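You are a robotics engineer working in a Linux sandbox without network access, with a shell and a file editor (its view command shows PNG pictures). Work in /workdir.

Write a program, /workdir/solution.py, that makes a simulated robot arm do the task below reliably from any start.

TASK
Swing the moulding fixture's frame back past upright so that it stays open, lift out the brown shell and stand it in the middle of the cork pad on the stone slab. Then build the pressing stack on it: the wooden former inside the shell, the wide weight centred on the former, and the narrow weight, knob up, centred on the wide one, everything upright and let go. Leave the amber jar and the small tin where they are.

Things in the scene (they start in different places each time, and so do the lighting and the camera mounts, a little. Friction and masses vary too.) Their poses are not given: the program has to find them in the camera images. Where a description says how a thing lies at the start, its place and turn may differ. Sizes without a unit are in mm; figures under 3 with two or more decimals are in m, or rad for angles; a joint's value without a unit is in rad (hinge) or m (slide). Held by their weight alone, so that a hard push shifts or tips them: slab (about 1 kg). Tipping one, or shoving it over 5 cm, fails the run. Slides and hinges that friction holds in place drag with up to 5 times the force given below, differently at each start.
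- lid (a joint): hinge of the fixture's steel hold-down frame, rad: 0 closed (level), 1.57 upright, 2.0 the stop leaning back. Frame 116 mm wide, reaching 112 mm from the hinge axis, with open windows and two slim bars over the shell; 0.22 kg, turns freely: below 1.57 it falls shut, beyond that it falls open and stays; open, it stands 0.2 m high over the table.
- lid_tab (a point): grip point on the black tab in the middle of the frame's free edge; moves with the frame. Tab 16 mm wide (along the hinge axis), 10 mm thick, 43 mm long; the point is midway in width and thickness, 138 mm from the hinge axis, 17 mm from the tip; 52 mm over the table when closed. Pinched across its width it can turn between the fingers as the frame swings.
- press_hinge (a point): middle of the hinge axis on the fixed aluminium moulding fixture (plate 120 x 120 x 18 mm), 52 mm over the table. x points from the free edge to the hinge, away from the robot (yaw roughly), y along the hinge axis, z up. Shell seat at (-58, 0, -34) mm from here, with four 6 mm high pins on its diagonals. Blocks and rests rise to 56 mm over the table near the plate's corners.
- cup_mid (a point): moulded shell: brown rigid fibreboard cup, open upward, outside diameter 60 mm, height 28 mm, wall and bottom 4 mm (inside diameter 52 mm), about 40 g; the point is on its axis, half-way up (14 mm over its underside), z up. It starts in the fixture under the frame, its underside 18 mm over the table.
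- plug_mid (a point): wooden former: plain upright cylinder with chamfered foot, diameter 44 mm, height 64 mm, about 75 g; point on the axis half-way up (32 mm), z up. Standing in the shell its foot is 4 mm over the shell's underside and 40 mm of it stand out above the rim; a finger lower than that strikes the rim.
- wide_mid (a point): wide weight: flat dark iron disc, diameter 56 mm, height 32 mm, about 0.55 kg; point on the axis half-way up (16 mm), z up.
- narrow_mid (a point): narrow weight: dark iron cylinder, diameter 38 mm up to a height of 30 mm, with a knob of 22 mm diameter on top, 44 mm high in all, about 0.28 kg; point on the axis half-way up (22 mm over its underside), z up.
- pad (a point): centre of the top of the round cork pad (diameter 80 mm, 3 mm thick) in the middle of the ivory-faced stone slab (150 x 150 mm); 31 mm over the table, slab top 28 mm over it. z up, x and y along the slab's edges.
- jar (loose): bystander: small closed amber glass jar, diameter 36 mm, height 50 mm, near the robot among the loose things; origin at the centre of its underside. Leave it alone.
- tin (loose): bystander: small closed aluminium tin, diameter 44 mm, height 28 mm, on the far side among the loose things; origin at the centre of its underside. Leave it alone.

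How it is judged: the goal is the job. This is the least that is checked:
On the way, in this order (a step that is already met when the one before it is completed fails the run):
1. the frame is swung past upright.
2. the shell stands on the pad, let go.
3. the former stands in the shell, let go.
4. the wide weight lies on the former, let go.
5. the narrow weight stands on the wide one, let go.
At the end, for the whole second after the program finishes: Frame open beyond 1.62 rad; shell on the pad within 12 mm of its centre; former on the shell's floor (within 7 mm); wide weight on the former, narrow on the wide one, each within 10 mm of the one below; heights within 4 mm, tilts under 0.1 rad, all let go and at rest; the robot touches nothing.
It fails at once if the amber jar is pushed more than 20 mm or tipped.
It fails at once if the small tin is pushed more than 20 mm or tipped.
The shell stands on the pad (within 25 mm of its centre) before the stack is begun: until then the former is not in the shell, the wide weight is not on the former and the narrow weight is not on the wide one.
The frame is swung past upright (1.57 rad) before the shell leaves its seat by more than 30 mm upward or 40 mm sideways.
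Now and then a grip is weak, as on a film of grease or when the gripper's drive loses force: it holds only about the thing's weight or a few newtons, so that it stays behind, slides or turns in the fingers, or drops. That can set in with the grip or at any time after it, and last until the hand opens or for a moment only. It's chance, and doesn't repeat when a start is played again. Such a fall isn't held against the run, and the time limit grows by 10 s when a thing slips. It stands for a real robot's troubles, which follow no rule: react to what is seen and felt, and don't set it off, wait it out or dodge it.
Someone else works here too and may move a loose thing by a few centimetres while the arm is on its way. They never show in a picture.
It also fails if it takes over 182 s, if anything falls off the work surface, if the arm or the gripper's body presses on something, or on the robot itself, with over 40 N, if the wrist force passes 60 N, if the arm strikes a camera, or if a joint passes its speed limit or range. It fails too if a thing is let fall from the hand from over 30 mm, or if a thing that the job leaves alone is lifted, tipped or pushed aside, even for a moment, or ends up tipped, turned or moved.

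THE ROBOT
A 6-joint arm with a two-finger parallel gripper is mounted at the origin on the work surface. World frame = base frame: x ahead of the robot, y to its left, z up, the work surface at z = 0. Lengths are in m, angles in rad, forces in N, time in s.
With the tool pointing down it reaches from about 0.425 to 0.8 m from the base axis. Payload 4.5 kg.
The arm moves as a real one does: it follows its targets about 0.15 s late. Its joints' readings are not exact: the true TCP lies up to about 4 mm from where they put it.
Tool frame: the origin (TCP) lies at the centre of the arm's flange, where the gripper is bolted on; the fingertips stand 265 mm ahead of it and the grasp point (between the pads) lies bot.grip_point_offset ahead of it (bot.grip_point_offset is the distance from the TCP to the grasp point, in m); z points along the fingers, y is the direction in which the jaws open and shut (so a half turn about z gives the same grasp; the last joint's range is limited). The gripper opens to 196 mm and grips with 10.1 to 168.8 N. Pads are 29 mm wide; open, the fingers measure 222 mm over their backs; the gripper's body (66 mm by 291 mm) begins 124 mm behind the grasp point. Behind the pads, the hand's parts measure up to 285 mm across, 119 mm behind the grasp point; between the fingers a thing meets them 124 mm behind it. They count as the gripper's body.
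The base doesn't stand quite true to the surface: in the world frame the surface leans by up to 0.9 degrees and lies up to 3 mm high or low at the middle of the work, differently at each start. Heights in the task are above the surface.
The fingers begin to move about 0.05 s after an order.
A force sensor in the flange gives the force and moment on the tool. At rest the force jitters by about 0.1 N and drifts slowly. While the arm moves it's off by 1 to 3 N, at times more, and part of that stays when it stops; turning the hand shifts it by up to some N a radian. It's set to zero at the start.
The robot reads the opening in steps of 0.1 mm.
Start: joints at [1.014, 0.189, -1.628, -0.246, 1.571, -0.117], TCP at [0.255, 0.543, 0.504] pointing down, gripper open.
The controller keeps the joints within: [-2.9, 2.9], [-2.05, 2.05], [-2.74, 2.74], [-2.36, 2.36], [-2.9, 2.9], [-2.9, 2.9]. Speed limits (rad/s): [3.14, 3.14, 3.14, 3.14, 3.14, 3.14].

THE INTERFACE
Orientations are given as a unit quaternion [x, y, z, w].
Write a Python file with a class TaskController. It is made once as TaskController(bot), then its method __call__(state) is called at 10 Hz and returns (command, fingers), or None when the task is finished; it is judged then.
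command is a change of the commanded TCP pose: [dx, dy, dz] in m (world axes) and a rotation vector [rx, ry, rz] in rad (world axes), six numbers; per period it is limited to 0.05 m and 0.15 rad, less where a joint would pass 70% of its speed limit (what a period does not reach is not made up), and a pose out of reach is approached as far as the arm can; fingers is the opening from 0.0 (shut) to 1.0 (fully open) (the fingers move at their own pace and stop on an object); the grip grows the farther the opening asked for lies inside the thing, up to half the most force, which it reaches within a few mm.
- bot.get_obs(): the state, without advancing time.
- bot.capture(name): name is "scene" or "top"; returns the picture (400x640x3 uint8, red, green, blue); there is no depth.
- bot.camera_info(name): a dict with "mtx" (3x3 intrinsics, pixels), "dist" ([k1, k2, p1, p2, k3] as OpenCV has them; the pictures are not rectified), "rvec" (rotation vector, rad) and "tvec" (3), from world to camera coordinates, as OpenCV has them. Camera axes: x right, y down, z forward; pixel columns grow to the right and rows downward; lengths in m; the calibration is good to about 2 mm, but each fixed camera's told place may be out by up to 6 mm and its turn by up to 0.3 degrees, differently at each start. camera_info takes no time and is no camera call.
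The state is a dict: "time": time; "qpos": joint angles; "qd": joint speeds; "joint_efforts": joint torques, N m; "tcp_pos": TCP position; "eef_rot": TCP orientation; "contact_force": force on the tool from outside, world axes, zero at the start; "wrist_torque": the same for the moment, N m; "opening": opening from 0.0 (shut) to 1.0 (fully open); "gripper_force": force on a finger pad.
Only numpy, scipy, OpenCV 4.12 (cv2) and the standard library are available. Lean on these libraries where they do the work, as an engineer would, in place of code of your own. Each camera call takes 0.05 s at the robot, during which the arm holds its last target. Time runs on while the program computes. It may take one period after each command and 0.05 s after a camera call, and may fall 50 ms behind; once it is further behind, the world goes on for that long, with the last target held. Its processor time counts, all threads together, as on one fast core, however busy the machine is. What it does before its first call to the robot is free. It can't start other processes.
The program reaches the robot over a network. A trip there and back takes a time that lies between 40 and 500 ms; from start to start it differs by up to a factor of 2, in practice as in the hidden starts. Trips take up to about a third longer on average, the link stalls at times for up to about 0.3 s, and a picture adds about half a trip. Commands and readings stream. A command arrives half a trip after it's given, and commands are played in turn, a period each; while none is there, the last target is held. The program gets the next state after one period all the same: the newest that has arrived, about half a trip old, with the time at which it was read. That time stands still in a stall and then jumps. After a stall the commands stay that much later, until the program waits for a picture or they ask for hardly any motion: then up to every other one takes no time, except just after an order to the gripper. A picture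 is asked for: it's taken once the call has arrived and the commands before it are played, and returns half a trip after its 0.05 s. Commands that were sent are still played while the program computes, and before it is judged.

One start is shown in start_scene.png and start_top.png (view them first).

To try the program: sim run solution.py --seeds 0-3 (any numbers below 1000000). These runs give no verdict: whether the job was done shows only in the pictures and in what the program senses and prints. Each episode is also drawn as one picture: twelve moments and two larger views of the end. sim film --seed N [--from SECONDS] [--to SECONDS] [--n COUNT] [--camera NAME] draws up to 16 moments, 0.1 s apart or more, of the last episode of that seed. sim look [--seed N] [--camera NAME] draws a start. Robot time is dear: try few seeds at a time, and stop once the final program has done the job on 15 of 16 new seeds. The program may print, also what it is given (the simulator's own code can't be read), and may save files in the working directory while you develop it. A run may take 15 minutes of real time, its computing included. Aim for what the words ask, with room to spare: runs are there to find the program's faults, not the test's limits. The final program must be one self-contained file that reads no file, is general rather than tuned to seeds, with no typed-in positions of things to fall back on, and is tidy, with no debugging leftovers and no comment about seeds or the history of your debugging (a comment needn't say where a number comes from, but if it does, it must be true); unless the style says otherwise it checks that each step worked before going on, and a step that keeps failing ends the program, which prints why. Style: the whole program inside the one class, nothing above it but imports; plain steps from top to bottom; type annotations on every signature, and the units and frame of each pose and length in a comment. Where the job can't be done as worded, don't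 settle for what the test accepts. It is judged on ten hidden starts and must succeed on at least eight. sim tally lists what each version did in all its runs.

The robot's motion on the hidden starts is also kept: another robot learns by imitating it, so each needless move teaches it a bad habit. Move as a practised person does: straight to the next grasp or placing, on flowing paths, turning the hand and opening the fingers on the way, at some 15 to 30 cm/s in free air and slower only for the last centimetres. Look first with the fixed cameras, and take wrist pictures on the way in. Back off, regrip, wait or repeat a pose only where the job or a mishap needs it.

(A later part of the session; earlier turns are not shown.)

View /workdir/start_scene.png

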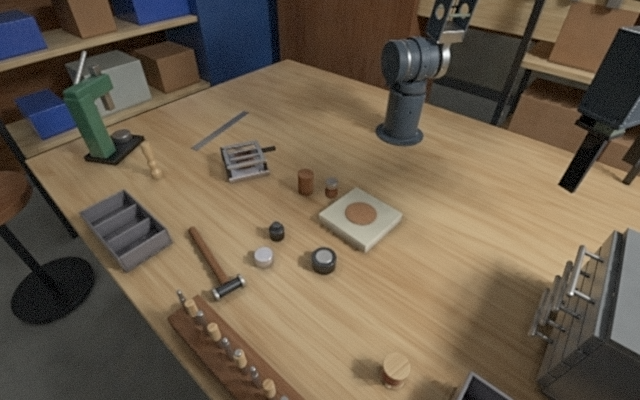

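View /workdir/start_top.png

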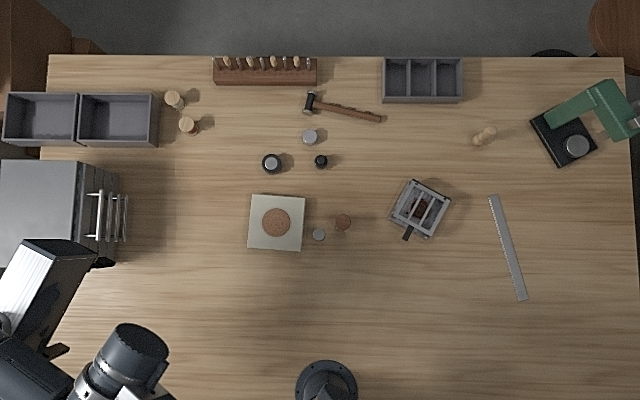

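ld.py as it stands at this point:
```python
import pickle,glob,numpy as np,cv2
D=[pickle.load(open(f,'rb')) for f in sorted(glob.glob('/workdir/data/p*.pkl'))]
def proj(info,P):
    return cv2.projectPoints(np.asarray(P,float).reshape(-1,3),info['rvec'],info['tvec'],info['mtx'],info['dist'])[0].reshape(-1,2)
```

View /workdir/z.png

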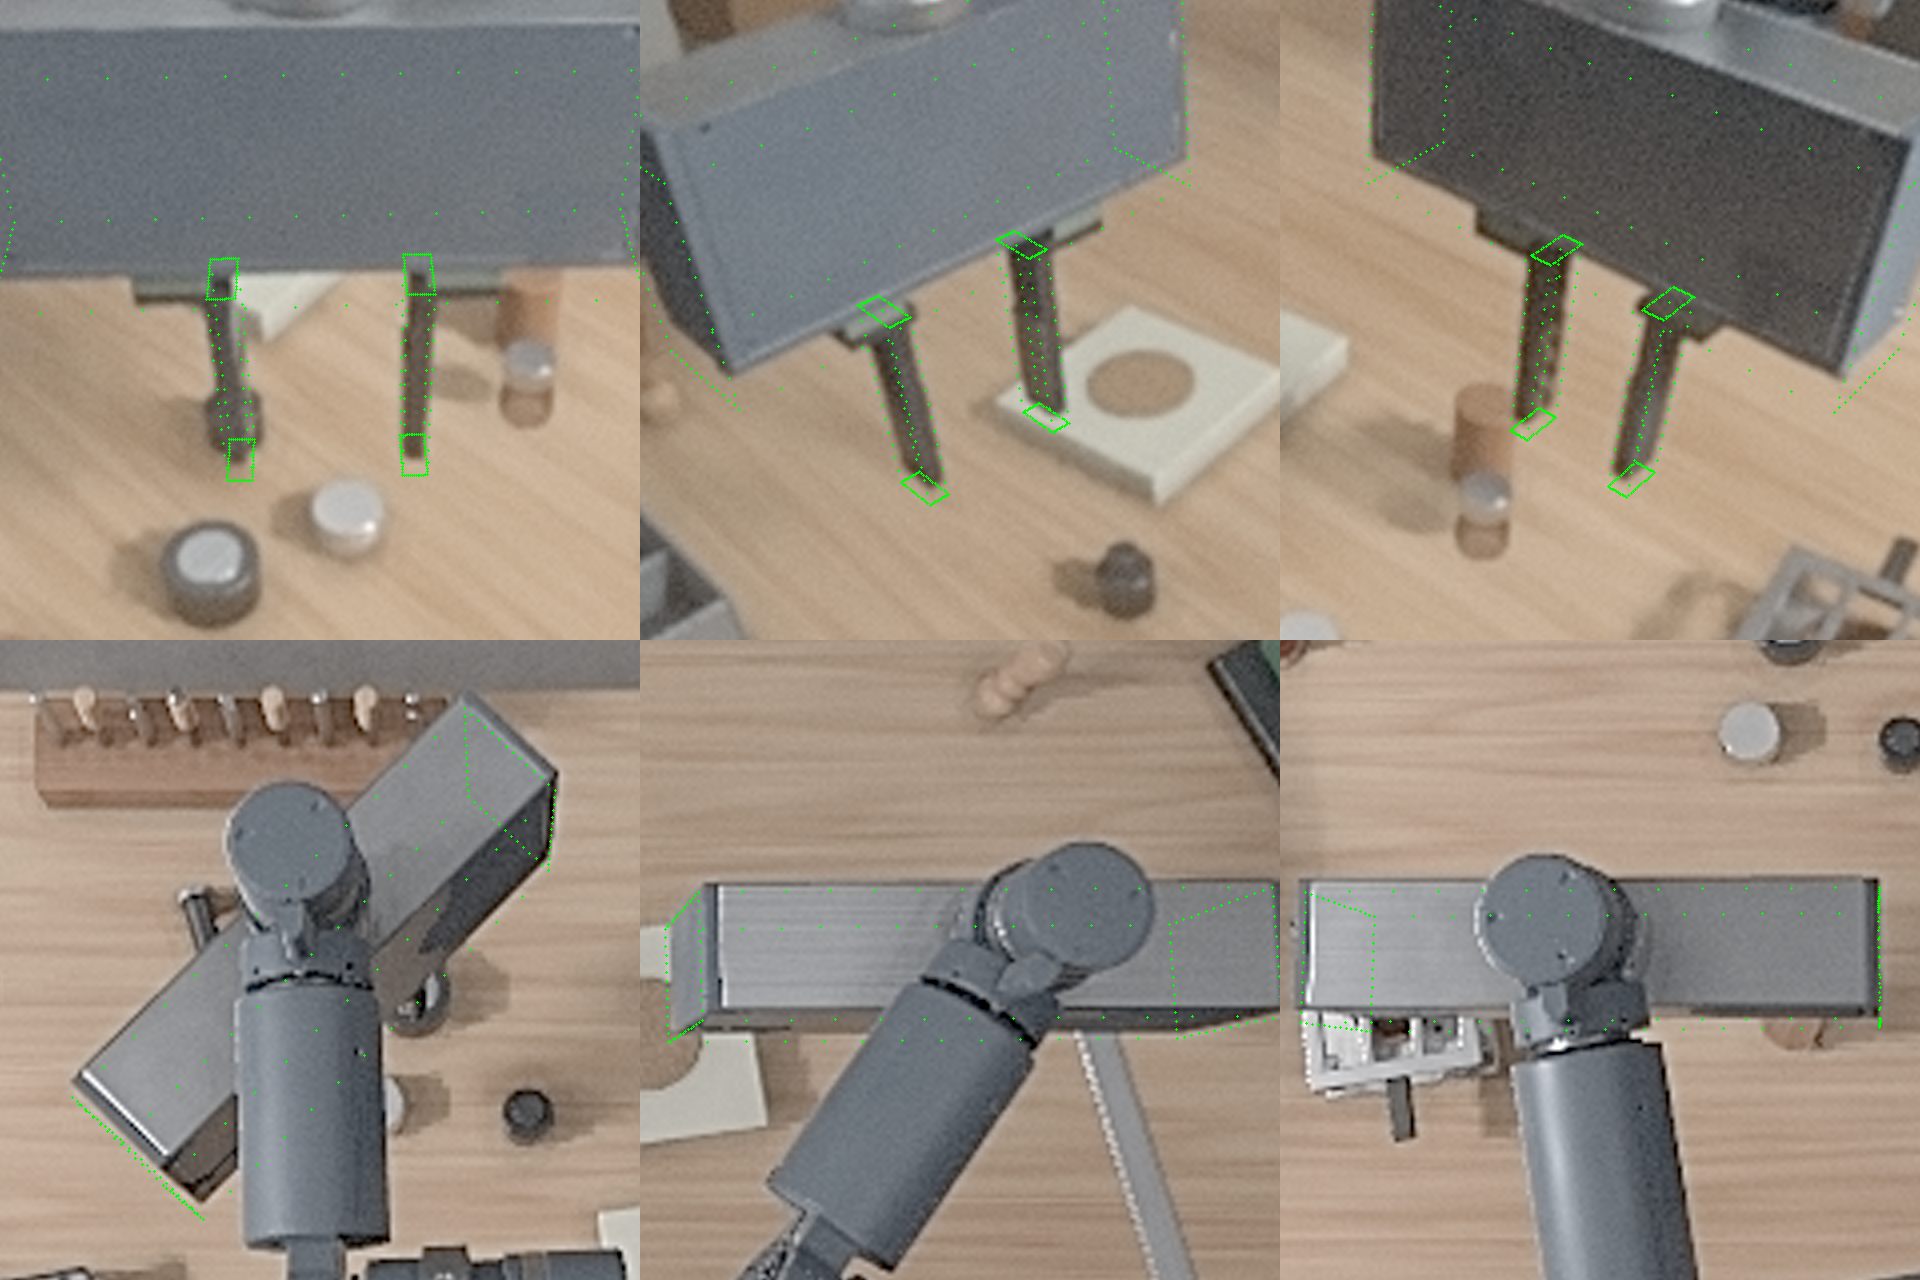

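```bash
cd /workdir; cat > feat.py <<'E'
from ld import *
def feats(im):
    lg=np.log(cv2.GaussianBlur(im.astype(np.float32),(0,0),.7)+8)
    f=np.dstack([lg.mean(2),lg[...,0]-lg[...,2],lg[...,0]-lg[...,1]])
    sm=cv2.resize(im,None,fx=.25,fy=.25,interpolation=cv2.INTER_AREA)
    bg=np.log(cv2.resize(cv2.medianBlur(sm,31),im.shape[1::-1]).astype(np.float32)+8)
    return f-np.dstack([bg.mean(2),bg[...,0]-bg[...,2],bg[...,0]-bg[...,1]])
if __name__=='__main__':
  rows=[]
  for k in (1,6,10,17,19):
    r=[]
    for n,sl in(('top',np.s_[90:300,170:490]),('scene',np.s_[110:320,180:500])):
        f=feats(D[k][n][0])[sl]
        r+=[np.clip(128+f[...,i]*g,0,255) for i,g in enumerate((120,250,600))]
    rows.append(np.hstack(r))
  cv2.imwrite('z.png',np.vstack(rows))
E
python3 feat.py
```

View /workdir/z.png

```text
[ WARN:0@0.328] global loadsave.cpp:1063 imwrite_ Unsupported depth image for selected encoder is fallbacked to CV_8U.
```

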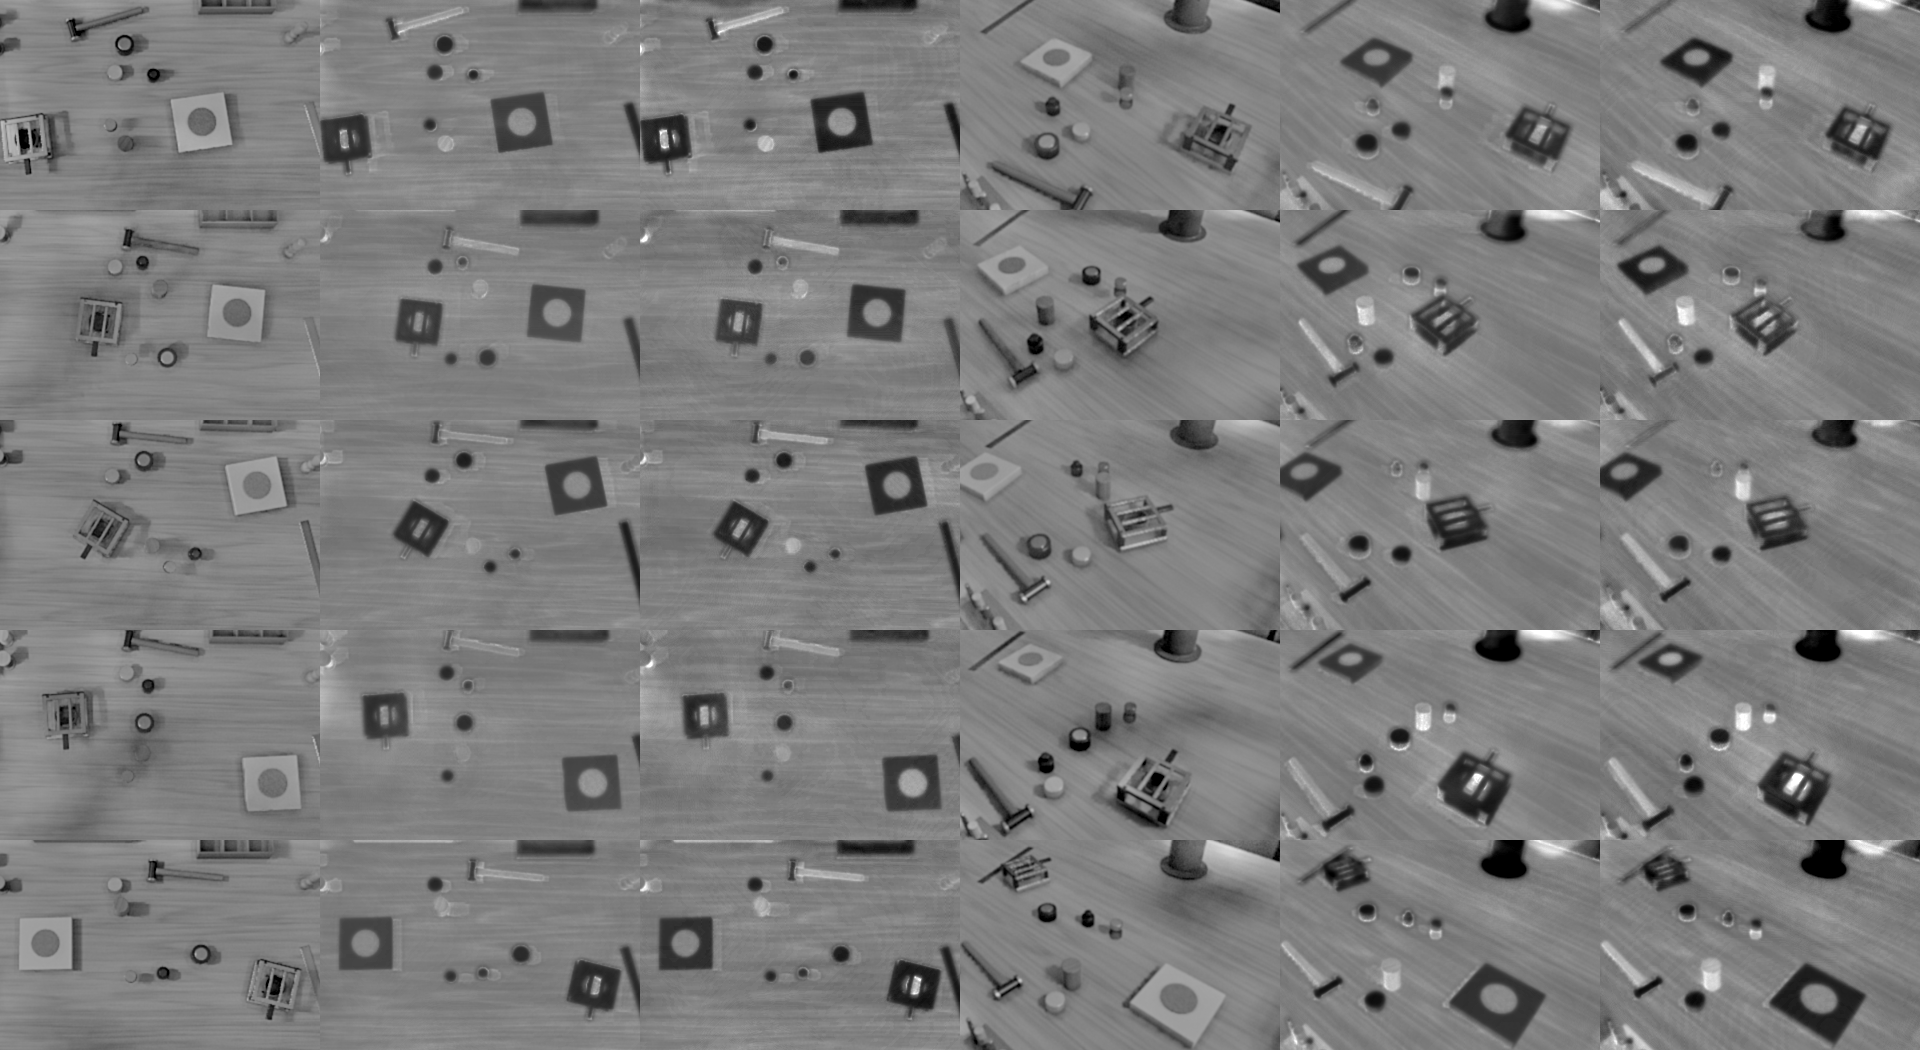

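```bash
cd /workdir; cat > per.py <<'E'
import cv2, numpy as np
from scipy.spatial.transform import Rotation
from ld import D,proj
def picture(im,info):
    rgb=im.astype(np.float32)
    lg=np.log(cv2.GaussianBlur(rgb,(0,0),.7)+8)
    small=cv2.resize(im,None,fx=.25,fy=.25,interpolation=cv2.INTER_AREA)
    lg-=np.log(cv2.resize(cv2.medianBlur(small,31),im.shape[1::-1]).astype(np.float32)+8)
    tone=cv2.transform(lg,np.float32([[1/3,1/3,1/3],[5,-5,0]]))
    opp=cv2.transform(cv2.GaussianBlur(rgb,(0,0),.6),np.float32([[.3,.59,.11],[1.5,-1.5,0],[.4,.4,-.8]]))
    return dict(info=info,tone=tone,du=cv2.Scharr(opp,-1,1,0,scale=1/32),dv=cv2.Scharr(opp,-1,0,1,scale=1/32))
def drum(r,z0,z1):
    a=np.linspace(0,2*np.pi,32,endpoint=False)
    return np.vstack([np.c_[r*np.cos(a),r*np.sin(a),np.full(32,z)] for z in {z0,z1}])
def box(x,y,z): return np.array([(a,b,c) for a in x for b in y for c in z])
SH=dict(
 former=[drum(.022,.001,.064),drum(.022,.064,.064)],
 wide=[drum(.028,0,.0315),drum(.018,.032,.032)],
 narrow=[drum(.019,0,.030),drum(.011,.030,.044)],
 tin=[drum(.022,0,.028),drum(.022,.028,.028)],
 jar=[drum(.018,0,.04),drum(.016,.04,.05)],
 slab=[box((-.075,.075),(-.075,.075),(.028,)),drum(.04,.031,.031)],
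 fixture=[box((-.112,.004),(-.058,.058),(.055,)),box((-.155,-.112),(-.008,.008),(.047,.057)),
   box((-.100,-.010),(-.046,.046),(.055,)),box((-.1,-.01),(.013,.019),(.055,)),box((-.1,-.01),(-.019,-.013),(.055,))])
def place(parts,p,yaw=0):
    M=Rotation.from_rotvec([0,0,yaw]).as_matrix()
    return [q@M.T+p for q in parts]
def outline(info,parts,step=1.5):
    P=[];N=[]
    for q in parts:
        h=cv2.convexHull(proj(info,q).astype(np.float32))[:,0]
        e=np.roll(h,-1,0)-h;l=np.linalg.norm(e,axis=1);c=np.r_[0,np.cumsum(l)]
        s=np.linspace(0,c[-1],max(8,int(c[-1]/step)),endpoint=False)+.3
        i=np.searchsorted(c,s)-1;t=e[i]/l[i,None]
        P.append(h[i]+t*(s-c[i])[:,None]);N.append(t[:,::-1]*[1,-1])
    return np.vstack(P),np.vstack(N)
def escore(pic,P,N,S):
    m=(P[None]+S[:,None]).astype(np.float32);N=N.astype(np.float32)
    du,dv=(cv2.remap(pic[k],m,None,cv2.INTER_LINEAR) for k in('du','dv'))
    g=du*N[:,:1]+dv*N[:,1:];t=du*N[:,1:]-dv*N[:,:1]
    return (np.log1p(np.einsum('ijk,ijk->ij',g,g)/25)-.5*np.log1p(np.einsum('ijk,ijk->ij',t,t)/25)).mean(1)
def grid(r,s):
    a=np.arange(-r,r+1e-6,s);return np.stack(np.meshgrid(a,a),-1).reshape(-1,2)
def fit(pic,parts,reach,c=np.zeros(2)):
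    P,N=outline(pic['info'],parts)
    S=c+grid(reach,1);s=escore(pic,P,N,S);c=S[s.argmax()]
    for r,st in((.75,.25),(.2,.05)):
        S=c+grid(r,st);s=escore(pic,P,N,S);c=S[s.argmax()]
    return c,s.max()
G=.004
X,Y=np.meshgrid(np.arange(.26,.96,G),np.arange(-.56,.56,G),indexing='ij')
def pj(info,P):
    c=P@cv2.Rodrigues(info['rvec'])[0].T+info['tvec'];n=c[...,:2]/c[...,2:]
    n=n*(1+info['dist'][0]*(n**2).sum(-1,keepdims=True))
    return n*info['mtx'][0,0]+info['mtx'][:2,2]
def plan(pic,z):
    t=cv2.remap(pic['tone'],pj(pic['info'],np.dstack([X,Y,X*0+z])).astype(np.float32),None,cv2.INTER_LINEAR)
    return dict(light=np.clip(t[...,0],0,.3)/.3,dark=np.clip(-t[...,0]-.25,0,.5)/.5,red=np.clip(t[...,1],0,.4)/.4,grey=np.clip(-t[...,1]-.1,0,.4)/.4)
def ring(m,a,b):
    n=int(b/G);r=np.hypot(*np.mgrid[-n:n+1,-n:n+1])*G;k=((r>=a)&(r<=b)).astype(np.float32)
    return cv2.filter2D(m,-1,k/k.sum())
LOOK=dict(
 slab=(.03,[('grey',.046,.072,1),('grey',0,.034,-1),('dark',0,.072,-2),('grey',.11,.12,-.5)]),
 fixture=(.055,[('grey',.035,.056,1),('dark',0,.02,.5),('red',0,.02,.5),('grey',.09,.10,-1)]),
 wide=(.032,[('dark',.02,.027,1),('dark',0,.014,-.7),('grey',0,.016,.7),('dark',.036,.044,-1)]),
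 narrow=(.035,[('dark',0,.017,1.5),('dark',.026,.034,-1.5),('red',0,.012,-.5)]),
 former=(.064,[('red',0,.019,1.5),('red',.028,.038,-2)]),
 tin=(.028,[('grey',0,.021,1.5),('grey',.029,.037,-1.5),('dark',0,.02,-1)]),
 jar=(.05,[('grey',0,.014,1.5),('grey',.021,.029,-1.5),('dark',0,.014,-1)]))
def find(pics,name,free):
    z,terms=LOOK[name];m=plan(pics['top'],z)
    s=sum(w*ring(m[k],a,b) for k,a,b,w in terms);s[~free]=-9
    out=[]
    for _ in range(1 if name in('slab','fixture') else 4):
        i=np.unravel_index(s.argmax(),s.shape);p=np.array([X[i],Y[i],0]);v=s[i]
        s[np.hypot(X-p[0],Y-p[1])<.04]=-9
        if v<.15:break
        out.append((p,v))
    return out
def ground(info,uv,z):
    n=cv2.undistortPoints(np.float64([[uv]]),info['mtx'],info['dist'])[0,0];R=cv2.Rodrigues(info['rvec'])[0]
    d=R.T@[*n,1];o=-R.T@info['tvec'];return o+d*(z-o[2])/d[2]
def survey(d):
    pics={n:picture(d[n][0],d[n+'_info']) for n in('top','scene')}
    free=(np.hypot(X,Y)>.36)&(np.hypot(X,Y)<.88);res={};txt=''
    for name in LOOK:
        C=[]
        for p,v in find(pics,name,free):
            yaw=0;z=np.array([0,0,LOOK[name][0]])
            if name in('slab','fixture'):
                off=(lambda y:.056*np.array([np.cos(y),np.sin(y),0])*(name=='fixture'))
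                ys=np.arange(-.8,.8,.06) if name=='slab' else np.arange(-1.2,1.2,.06)
                yaw=max(ys,key=lambda y:escore(pics['top'],*outline(pics['top']['info'],place(SH[name],p+off(y),y),4),grid(3,1)).max())
                yaw=max(yaw+np.arange(-.05,.05,.005),key=lambda y:fit(pics['top'],place(SH[name],p+off(y),y),3)[1])
                p=p+off(yaw)
            c,st=fit(pics['top'],place(SH[name],p,yaw),3)
            p=ground(pics['top']['info'],proj(pics['top']['info'],p+z)[0]+c,z[2])-z
            c,ss=fit(pics['scene'],place(SH[name],p,yaw),7)
            C.append((v+st+ss,p,yaw,v,st,ss,c))
        C.sort(key=lambda c:-c[0]);res[name]=C[0];p=C[0][1]
        txt+=' | %s %.1f %.1f %.1f m%.1f'%(name[:4],*C[0][3:6],C[0][0]-(C[1][0] if len(C)>1 else 0))
        if name=='fixture':p=p-.056*np.array([np.cos(C[0][2]),np.sin(C[0][2]),0])
        free&=np.hypot(X-p[0],Y-p[1])>(.085 if name in('slab','fixture') else .04)
    return pics,res,txt
if __name__=='__main__':
    import pickle,time
    A=[];T=[]
    for k,d in enumerate(D):
        t=time.process_time();pics,res,txt=survey(d);print(k,txt,'%.2f'%(time.process_time()-t));A.append(res)
        im=d['top'][0].copy()
        for n,r in res.items():
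            q=proj(d['top_info'],r[1])[0].astype(int);cv2.putText(im,n[:3],(q[0]+8,q[1]),0,.35,(0,255,255))
            for u in outline(d['top_info'],place(SH[n],r[1],r[2])[:2],3)[0]:im[int(round(u[1])),int(round(u[0]))]=(0,255,0)
        T.append(im[90:290,160:480])
    pickle.dump(A,open('data/A.pkl','wb'))
    T+=[T[0]*0]*4
    cv2.imwrite('z.png',np.vstack([np.hstack(T[i*6:i*6+6]) for i in range(6)])[...,::-1])
E
python3 per.py
```

View /workdir/z.png

```text
0  | slab 1.0 3.2 2.0 m6.2 | fixt 1.7 2.5 1.3 m5.5 | wide 1.2 3.0 2.6 m3.6 | narr 1.2 2.4 2.3 m3.2 | form 1.1 2.0 1.1 m1.8 | tin 1.4 1.8 1.8 m1.1 | jar 1.5 2.0 1.9 m2.8 0.40
1  | slab 1.0 3.4 2.3 m6.7 | fixt 1.6 2.9 1.4 m6.0 | wide 1.5 3.4 2.7 m4.4 | narr 1.4 2.6 2.1 m3.0 | form 1.3 1.8 0.8 m1.4 | tin 1.4 2.2 1.7 m1.9 | jar 1.4 2.1 1.5 m2.4 0.39
2  | slab 1.0 3.3 2.1 m6.4 | fixt 1.6 2.6 1.6 m5.8 | wide 1.6 3.3 2.9 m4.5 | narr 1.4 2.8 2.5 m3.5 | form 1.2 2.1 1.7 m2.5 | tin 1.4 2.1 1.7 m1.2 | jar 1.5 2.0 2.1 m3.0 0.37
3  | slab 1.0 3.4 2.5 m6.9 | fixt 1.7 2.6 1.4 m5.7 | wide 1.6 3.4 2.9 m4.9 | narr 1.4 2.7 2.5 m3.6 | form 0.9 1.6 1.8 m1.9 | tin 1.4 1.8 1.5 m1.3 | jar 1.3 1.9 1.6 m2.3 0.36
4  | slab 1.0 3.4 2.4 m6.8 | fixt 1.7 2.2 1.7 m5.5 | wide 1.5 3.4 3.0 m4.8 | narr 1.4 2.7 2.6 m3.3 | form 1.2 1.5 2.0 m1.9 | tin 1.3 1.9 1.7 m1.2 | jar 1.4 2.1 2.1 m2.8 0.34
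5  | slab 1.0 3.3 2.0 m6.4 | fixt 1.7 2.4 1.8 m5.9 | wide 1.4 3.0 2.6 m4.2 | narr 1.3 2.6 2.2 m3.2 | form 1.0 1.4 1.3 m0.7 | tin 1.1 1.7 2.0 m1.2 | jar 1.4 1.9 1.8 m2.3 0.39
6  | slab 1.0 2.9 1.9 m5.8 | fixt 1.5 2.0 1.7 m5.3 | wide 1.3 3.2 2.8 m4.8 | narr 1.4 2.1 2.1 m3.0 | form 0.8 0.4 0.8 m0.1 | tin 1.4 1.7 1.2 m1.1 | jar 1.3 1.4 1.8 m2.2 0.40
7  | slab 1.0 3.5 2.8 m7.2 | fixt 1.6 2.1 1.6 m5.3 | wide 1.6 3.4 2.5 m4.2 | narr 1.4 2.7 2.3 m3.4 | form 1.0 1.6 0.9 m1.4 | tin 1.4 2.2 1.7 m2.1 | jar 1.5 2.4 1.6 m2.8 0.44
8  | slab 1.0 3.1 1.9 m6.0 | fixt 1.6 3.0 1.8 m6.4 | wide 1.5 3.3 2.7 m4.2 | narr 1.5 2.6 2.1 m3.1 | form 1.1 1.1 1.8 m1.7 | tin 1.5 2.1 2.1 m2.0 | jar 1.5 1.9 1.7 m2.8 0.38
9  | slab 1.0 3.6 2.8 m7.4 | fixt 1.6 2.5 1.5 m5.6 | wide 1.5 3.5 3.1 m4.6 | narr 1.4 2.6 2.7 m3.6 | form 0.7 1.0 1.5 m0.5 | tin 1.4 1.8 2.0 m1.2 | jar 1.4 1.9 1.9 m2.6 0.49
10  | slab 1.0 3.0 1.9 m5.9 | fixt 1.5 2.1 1.8 m5.4 | wide 1.4 2.9 2.5 m3.6 | narr 1.1 2.2 2.0 m2.3 | form 1.2 0.8 1.2 m0.9 | tin 1.4 1.9 1.8 m1.9 | jar 1.5 1.5 1.2 m1.4 0.48
11  | slab 0.9 3.0 2.0 m6.0 | fixt 1.7 3.7 1.8 m7.1 | wide 1.5 3.5 3.2 m4.9 | narr 1.4 2.7 2.5 m3.7 | form 1.0 2.1 1.7 m2.5 | tin 1.4 1.7 1.8 m1.2 | jar 1.5 2.4 1.8 m2.7 0.48
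12  | slab 1.0 3.7 2.6 m7.3 | fixt 1.6 2.4 1.0 m5.1 | wide 1.2 3.3 3.0 m4.3 | narr 1.1 2.2 2.3 m2.8 | form 1.2 1.3 1.2 m1.1 | tin 1.5 2.5 1.5 m1.8 | jar 1.5 2.1 1.6 m2.6 0.49
13  | slab 1.0 3.4 2.7 m7.2 | fixt 1.5 2.4 1.5 m5.4 | wide 1.1 3.1 3.2 m4.4 | narr 1.1 2.2 2.5 m2.8 | form 0.7 1.1 1.4 m0.9 | tin 1.4 1.7 1.6 m1.2 | jar 1.5 2.0 1.7 m2.5 0.49
14  | slab 1.0 3.6 2.5 m7.1 | fixt 1.5 2.4 1.0 m4.9 | wide 1.5 3.2 2.4 m4.1 | narr 1.4 2.4 2.1 m3.3 | form 1.2 1.2 1.5 m1.3 | tin 1.4 1.9 1.3 m1.3 | jar 1.4 1.5 1.6 m1.8 0.49
15  | slab 1.0 3.3 2.3 m6.6 | fixt 1.4 3.3 1.8 m6.5 | wide 1.2 3.1 3.0 m4.3 | narr 1.2 2.3 2.7 m4.4 | form 0.9 0.9 1.1 m0.5 | tin 1.3 2.4 1.4 m1.2 | jar 1.5 3.1 1.7 m4.2 0.49
16  | slab 1.0 3.6 2.3 m6.9 | fixt 1.6 2.8 1.3 m5.7 | wide 1.5 3.4 2.9 m4.5 | narr 1.3 2.2 2.6 m3.2 | form 0.9 1.2 1.2 m0.8 | tin 1.4 2.5 1.4 m1.3 | jar 1.5 1.9 2.2 m2.8 0.48
17  | slab 1.0 2.6 2.1 m5.7 | fixt 1.5 1.7 1.8 m5.1 | wide 1.4 2.6 2.7 m3.9 | narr 1.4 2.4 2.3 m3.4 | form 0.6 0.4 1.8 m1.1 | tin 1.4 1.7 2.1 m2.6 | jar 1.4 1.0 1.8 m1.7 0.50
18  | slab 1.0 3.9 2.6 m7.5 | fixt 1.6 2.6 1.2 m5.4 | wide 1.4 3.0 2.6 m4.0 | narr 1.2 2.5 2.2 m3.2 | form 0.7 1.1 1.1 m0.1 | tin 1.3 1.7 1.4 m1.0 | jar 1.4 1.6 1.6 m2.1 0.50
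19  | slab 1.0 3.3 3.0 m7.3 | fixt 1.6 2.2 1.6 m5.4 | wide 1.5 3.1 2.8 m4.1 | narr 1.2 2.4 2.5 m3.1 | form 1.0 1.0 1.1 m0.7 | tin 1.4 2.2 2.0 m2.3 | jar 1.4 1.6 1.8 m1.9 0.50
20  | slab 1.0 3.9 2.8 m7.7 | fixt 1.3 2.2 2.0 m5.4 | wide 1.4 3.0 2.5 m3.5 | narr 1.2 2.5 2.5 m3.2 | form 1.1 1.3 1.5 m1.5 | tin 1.4 2.1 2.0 m2.1 | jar 1.5 2.0 1.7 m2.8 0.50
21  | slab 1.0 3.0 2.1 m6.1 | fixt 1.4 2.6 2.0 m6.0 | wide 1.5 3.0 2.8 m4.4 | narr 1.0 2.2 2.3 m2.6 | form 1.2 0.8 1.6 m1.5 | tin 1.3 1.7 1.6 m1.1 | jar 1.5 1.7 2.0 m2.5 0.49
22  | slab 1.0 3.2 2.5 m6.6 | fixt 1.7 2.5 1.4 m5.7 | wide 1.5 3.1 2.5 m4.9 | narr 1.3 2.9 2.1 m3.4 | form 1.0 1.4 1.7 m2.1 | tin 1.4 2.1 1.4 m1.3 | jar 1.4 2.0 1.9 m2.8 0.50
23  | slab 1.0 3.3 2.4 m6.7 | fixt 1.6 2.1 1.7 m5.4 | wide 1.5 3.2 3.1 m4.7 | narr 1.4 2.5 2.5 m3.2 | form 1.0 1.4 1.4 m0.9 | tin 1.4 1.8 1.7 m2.0 | jar 1.4 1.5 1.4 m1.2 0.50
24  | slab 1.0 3.1 1.9 m6.0 | fixt 1.7 2.3 1.9 m5.9 | wide 1.4 3.2 2.8 m4.0 | narr 1.2 2.6 2.3 m3.2 | form 1.0 1.2 1.2 m1.2 | tin 1.4 2.3 1.8 m2.9 | jar 1.3 2.0 1.5 m2.1 0.50
25  | slab 1.0 3.0 1.8 m5.7 | fixt 1.4 2.4 1.7 m5.5 | wide 1.4 2.8 2.5 m3.8 | narr 1.3 2.2 2.7 m3.6 | form 0.7 1.7 1.4 m1.1 | tin 1.3 1.5 1.8 m0.8 | jar 1.4 1.7 2.2 m2.6 0.51
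26  | slab 1.0 3.1 2.0 m6.1 | fixt 1.6 3.0 2.2 m6.7 | wide 1.4 2.8 2.8 m3.9 | narr 1.3 2.1 2.4 m3.5 | form 1.0 1.6 1.2 m1.5 | tin 1.4 1.8 1.6 m1.4 | jar 1.5 1.6 1.9 m2.7 0.51
27  | slab 0.9 3.8 3.1 m7.8 | fixt 1.6 2.6 1.5 m5.7 | wide 1.6 3.3 2.6 m4.5 | narr 1.4 2.6 2.4 m3.3 | form 1.4 1.5 1.7 m2.1 | tin 1.4 1.8 1.9 m1.8 | jar 1.5 1.8 1.4 m1.8 0.50
28  | slab 0.9 3.1 2.2 m6.2 | fixt 1.7 3.1 1.8 m6.5 | wide 1.6 3.5 2.8 m4.7 | narr 1.4 2.5 2.0 m2.9 | form 1.2 1.2 1.9 m1.5 | tin 1.4 2.4 1.5 m2.3 | jar 1.4 1.5 1.5 m2.0 0.49
29  | slab 1.0 3.3 2.1 m6.4 | fixt 1.6 3.4 1.6 m6.7 | wide 1.5 3.0 3.1 m4.2 | narr 1.3 2.6 2.4 m3.4 | form 1.3 1.9 1.6 m2.4 | tin 1.4 2.3 1.9 m1.9 | jar 1.4 2.0 1.9 m2.6 0.50
30  | slab 1.0 3.4 1.9 m6.3 | fixt 1.6 2.8 1.8 m6.1 | wide 1.5 3.3 3.0 m4.8 | narr 1.2 2.2 2.6 m4.3 | form 0.8 1.3 1.0 m0.7 | tin 1.4 1.9 1.5 m1.0 | jar 1.4 1.8 1.9 m2.8 0.50
31  | slab 1.0 3.4 2.5 m6.8 | fixt 1.7 2.6 1.6 m5.8 | wide 1.3 2.8 2.5 m3.8 | narr 1.3 2.3 2.1 m2.9 | form 1.1 1.3 1.2 m0.6 | tin 1.3 1.8 1.4 m1.3 | jar 1.4 1.8 1.4 m1.8 0.49
```

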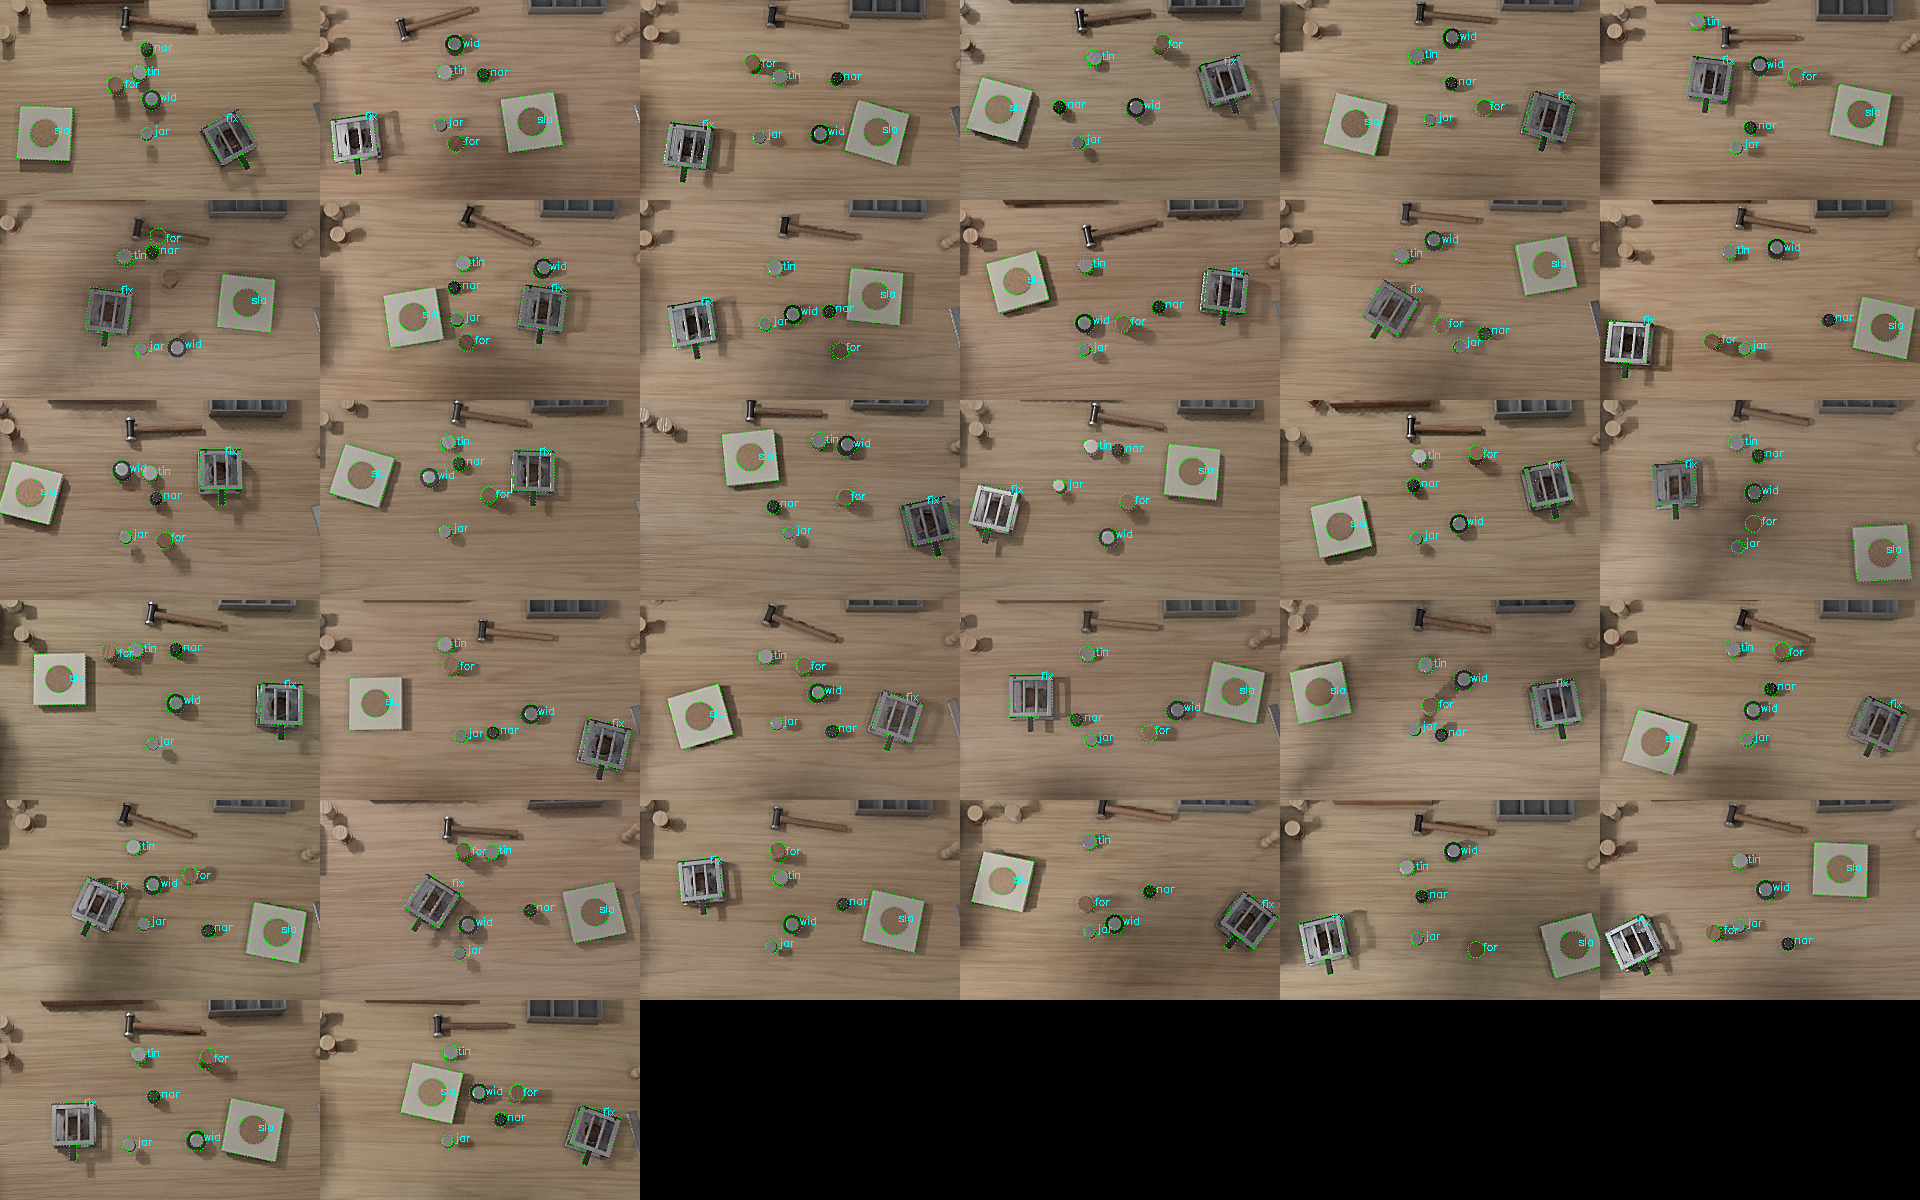

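```bash
cd /workdir; cat > dims.py <<'E'
from per import *
import pickle
from scipy.optimize import minimize
A=pickle.load(open('data/A.pkl','rb'))
PI=[{n:picture(d[n][0],d[n+'_info']) for n in('top','scene')} for d in D]
M=dict(
 former=(lambda a:[drum(a[0],a[1],a[2]),drum(a[3],a[2],a[2])],[22,1,64,22]),
 wide=(lambda a:[drum(a[0],a[1],a[2]),drum(a[3],a[4],a[4])],[28,0,31,18,32]),
 narrow=(lambda a:[drum(a[0],a[1],a[2]),drum(a[3],a[2],a[4])],[19,0,30,11,44]),
 tin=(lambda a:[drum(a[0],a[1],a[2]),drum(a[3],a[2],a[2])],[22,0,28,22]),
 slab=(lambda a:[box((-a[0],a[0]),(-a[0],a[0]),(a[1],)),drum(a[2],a[3],a[3])],[75,28,40,31]),
 fixture=(lambda a:[box((a[0],a[1]),(-a[2],a[2]),(a[3],)),box((a[4],a[0]),(-a[5],a[5]),(.047,.057)),
   box((a[6],a[7]),(-a[8],a[8]),(a[3],)),box((a[6],a[7]),(a[9],a[10]),(a[3],)),box((a[6],a[7]),(-a[10],-a[9]),(a[3],))],[-112,4,58,55,-155,8,-100,-10,46,13,19]))
import sys
for name in M:
    f,a=M[name];a=np.array(a,float)
    K=[k for k in range(0,32,2) if k!=6]
    C={(k,n):fit(PI[k][n],place(f(a/1e3),A[k][name][1],A[k][name][2]),7)[0] for k in K for n in PI[k]}
    def sc(a):
        return np.mean([escore(PI[k][n],*outline(PI[k][n]['info'],place(f(a/1e3),A[k][name][1],A[k][name][2])),c+grid(.75,.25)).max() for (k,n),c in C.items()])
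    s0=best=sc(a)
    for st in(1,1,1,.5):
      for i in range(len(a)):
        for d in(st,-st):
            b=a.copy();b[i]+=d;s=sc(b)
            if s>best:a,best=b,s;break
    print(name,a,round(s0,2),round(best,2))
E
python3 dims.py
cat > hdims.py <<'E'
from per import *
import pickle
L,P,I=pickle.load(open('data/m.pkl','rb'))
def body(a): return [box((-a[0],a[0]),(-a[1],a[1]),(a[2],a[3]))]
def fing(a,w): return [np.vstack([box((-a[0],a[0]),(s*(w+a[1]),s*(w+a[2])),(a[3],)),box((-a[4],a[4]),(s*(w+a[5]),s*(w+a[6])),(.15,))]) for s in(1,-1)]
O=[({n:picture(p[i],I[n]) for i,n in enumerate(('top','scene'))},p[2]) for p in P]
def W(parts,st): return [st['tcp_pos']+Rotation.from_quat(st['eef_rot']).apply(q) for q in parts]
for nm,f,a,cams in(('body',lambda a,st:body(a),[33,145.5,5,116],('top','scene')),('fing',lambda a,st:fing(a,st['opening']*.098),[12,0,8,265,14,0,13],('scene',))):
    a=np.array(a,float)
    def sc(a,pr=0):
        r=[fit(p[n],W(f(a/1e3,st),st),5) for p,st in O for n in cams]
        if pr:print(np.array([[*c,s] for c,s in r]).round(2).reshape(len(O),-1))
        return np.mean([s for c,s in r])
    best=sc(a)
    for st in(2,2,2,1,1,.5):
      for i in range(len(a)):
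        for d in(st,-st):
            b=a.copy();b[i]+=d;s=sc(b)
            if s>best:a,best=b,s;break
    print(nm,a,best);sc(a,1)
E
python3 hdims.py
```

```text
former [22.   1.  64.  21.5] 1.39 1.39
wide [27.   2.  31.5 18.5 31. ] 2.96 3.05
narrow [17.5  0.  33.5  9.  41.5] 2.4 2.58
tin [19.   2.5 26.5 20.5] 1.85 2.06
slab [75. 28. 41. 31.] 2.8 2.82
fixture [-110.5    4.    58.    55.5 -153.5    7.  -100.5  -11.    46.5   13.5
   20. ] 2.07 2.13
body [ 33. 145.  -1. 121.] 2.184845
[[-0.2  -3.3   2.42 -0.7  -5.8   2.56]
 [ 0.6  -2.75  2.31 -0.65 -4.1   2.33]
 [ 0.6  -2.25  2.14 -0.25 -4.15  1.7 ]
 [ 0.65 -1.55  2.25  0.9  -2.75  1.64]
 [ 0.7   1.3   1.86  0.3  -3.75  1.71]
 [ 0.5  -2.85  2.38  0.15 -4.35  2.24]
 [ 0.25 -2.75  2.46  0.35 -3.4   2.16]
 [ 0.3  -2.7   2.53  0.2  -3.4   2.28]]
fing [ 13.5   1.5  11.5 257.5   9.    2.   16.5] 2.361881
[[-1.3  -1.45  2.6 ]
 [-0.8  -1.4   2.36]
 [ 0.85 -0.85  1.73]
 [ 0.85 -0.5   1.9 ]
 [ 0.35 -1.55  2.96]
 [-0.3  -1.4   3.06]
 [-0.25 -0.7   2.58]
 [-0.25 -0.95  1.72]]
```

```bash
cd /workdir; cat > geo.py <<'E'
import pickle,numpy as np
A=pickle.load(open('data/A.pkl','rb'))
for k,a in enumerate(A):
    h,y=a['fixture'][1:3];c,s=np.cos(y),np.sin(y);M=np.array([[c,s],[-s,c]])
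    t='%2d hinge %.2f %.2f yaw %.2f rtab %.2f slab %.2f %.2f'%(k,h[0],h[1],y,np.linalg.norm(h[:2]-.138*M[0]),*a['slab'][1][:2])
    for n in('former','wide','narrow','slab'):
        q=M@(a[n][1]-h)[:2]
        if q[0]>-.05 and np.hypot(q[0]-.05,q[1])<.17:t+=' %s(%.0f,%.0f)'%(n,*q*1e3)
    N=['former','wide','narrow','tin','jar']
    t+=' mind %.0f'%min(1e3*np.linalg.norm(a[n][1]-a[m][1]) for n in N[:3] for m in N if m!=n)
    print(t,'r',[round(np.linalg.norm(a[n][1]),2).item() for n in N])
E
python3 geo.py
```

```text
 0 hinge 0.49 -0.16 yaw 0.48 rtab 0.43 slab 0.46 0.34 wide(145,140) mind 75 r [0.61, 0.55, 0.71, 0.64, 0.46]
 1 hinge 0.51 0.35 yaw 0.14 rtab 0.49 slab 0.49 -0.15 mind 70 r [0.44, 0.72, 0.63, 0.64, 0.5]
 2 hinge 0.48 0.30 yaw -0.09 rtab 0.46 slab 0.47 -0.23 mind 85 r [0.67, 0.47, 0.64, 0.63, 0.46]
 3 hinge 0.65 -0.29 yaw 0.25 rtab 0.60 slab 0.52 0.34 former(92,143) mind 116 r [0.71, 0.52, 0.55, 0.67, 0.44]
 4 hinge 0.54 -0.30 yaw -0.26 rtab 0.49 slab 0.46 0.26 mind 117 r [0.52, 0.72, 0.59, 0.67, 0.48]
 5 hinge 0.67 0.15 yaw -0.12 rtab 0.56 slab 0.52 -0.27 wide(7,-135) mind 70 r [0.63, 0.66, 0.48, 0.82, 0.43]
 6 hinge 0.58 0.13 yaw -0.11 rtab 0.46 slab 0.55 -0.25 former(171,-111) narrow(133,-100) mind 40 r [0.74, 0.43, 0.7, 0.69, 0.42]
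 7 hinge 0.58 -0.16 yaw -0.12 rtab 0.47 slab 0.50 0.21 wide(65,10) mind 72 r [0.43, 0.67, 0.6, 0.66, 0.5]
 8 hinge 0.53 0.30 yaw 0.20 rtab 0.48 slab 0.57 -0.23 mind 84 r [0.43, 0.51, 0.53, 0.65, 0.49]
 9 hinge 0.63 -0.31 yaw -0.16 rtab 0.57 slab 0.62 0.30 mind 77 r [0.49, 0.51, 0.55, 0.68, 0.43]
10 hinge 0.55 0.10 yaw -0.51 rtab 0.46 slab 0.64 -0.31 former(-27,-149) wide(178,-3) mind 77 r [0.46, 0.71, 0.46, 0.67, 0.41]
11 hinge 0.48 0.38 yaw -0.06 rtab 0.52 slab 0.47 -0.34 mind 93 r [0.46, 0.71, 0.52, 0.7, 0.41]
12 hinge 0.69 -0.17 yaw 0.01 rtab 0.58 slab 0.57 0.37 mind 75 r [0.44, 0.65, 0.56, 0.63, 0.46]
13 hinge 0.68 -0.15 yaw -0.04 rtab 0.56 slab 0.63 0.35 mind 70 r [0.56, 0.64, 0.66, 0.73, 0.47]
14 hinge 0.53 -0.35 yaw 0.25 rtab 0.55 slab 0.65 0.15 mind 84 r [0.55, 0.71, 0.52, 0.71, 0.44]
15 hinge 0.56 0.37 yaw -0.19 rtab 0.58 slab 0.63 -0.19 mind 80 r [0.53, 0.44, 0.69, 0.71, 0.61]
16 hinge 0.65 -0.29 yaw 0.17 rtab 0.60 slab 0.49 0.30 mind 86 r [0.7, 0.49, 0.62, 0.7, 0.46]
17 hinge 0.63 0.27 yaw 0.09 rtab 0.56 slab 0.40 -0.32 mind 73 r [0.47, 0.56, 0.67, 0.71, 0.41]
18 hinge 0.58 -0.32 yaw -0.01 rtab 0.54 slab 0.59 0.31 mind 74 r [0.68, 0.52, 0.68, 0.68, 0.41]
19 hinge 0.49 -0.36 yaw -0.24 rtab 0.49 slab 0.55 0.30 mind 71 r [0.66, 0.54, 0.47, 0.73, 0.46]
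20 hinge 0.54 -0.31 yaw -0.34 rtab 0.49 slab 0.49 0.27 mind 84 r [0.64, 0.57, 0.46, 0.67, 0.47]
21 hinge 0.64 0.24 yaw 0.00 rtab 0.55 slab 0.59 -0.34 mind 73 r [0.48, 0.56, 0.53, 0.71, 0.46]
22 hinge 0.59 -0.30 yaw 0.14 rtab 0.55 slab 0.57 0.35 mind 77 r [0.53, 0.61, 0.45, 0.65, 0.47]
23 hinge 0.54 -0.32 yaw -0.41 rtab 0.49 slab 0.42 0.32 mind 80 r [0.69, 0.52, 0.58, 0.71, 0.44]
24 hinge 0.57 0.16 yaw -0.41 rtab 0.49 slab 0.45 -0.34 wide(63,-117) mind 108 r [0.61, 0.58, 0.47, 0.7, 0.47]
25 hinge 0.57 0.11 yaw -0.58 rtab 0.49 slab 0.48 -0.33 former(113,1) mind 80 r [0.67, 0.46, 0.52, 0.67, 0.38]
26 hinge 0.64 0.30 yaw 0.14 rtab 0.58 slab 0.48 -0.26 mind 72 r [0.68, 0.47, 0.54, 0.61, 0.41]
27 hinge 0.53 -0.38 yaw -0.65 rtab 0.51 slab 0.58 0.35 mind 74 r [0.53, 0.47, 0.57, 0.72, 0.45]
28 hinge 0.50 0.36 yaw 0.26 rtab 0.49 slab 0.44 -0.36 mind 95 r [0.43, 0.71, 0.58, 0.67, 0.46]
29 hinge 0.49 0.40 yaw 0.45 rtab 0.50 slab 0.64 -0.21 mind 71 r [0.48, 0.58, 0.43, 0.67, 0.49]
30 hinge 0.55 0.24 yaw 0.01 rtab 0.47 slab 0.47 -0.26 mind 127 r [0.69, 0.45, 0.57, 0.69, 0.44]
31 hinge 0.54 -0.35 yaw -0.32 rtab 0.51 slab 0.59 0.13 mind 86 r [0.6, 0.59, 0.52, 0.72, 0.46]
```

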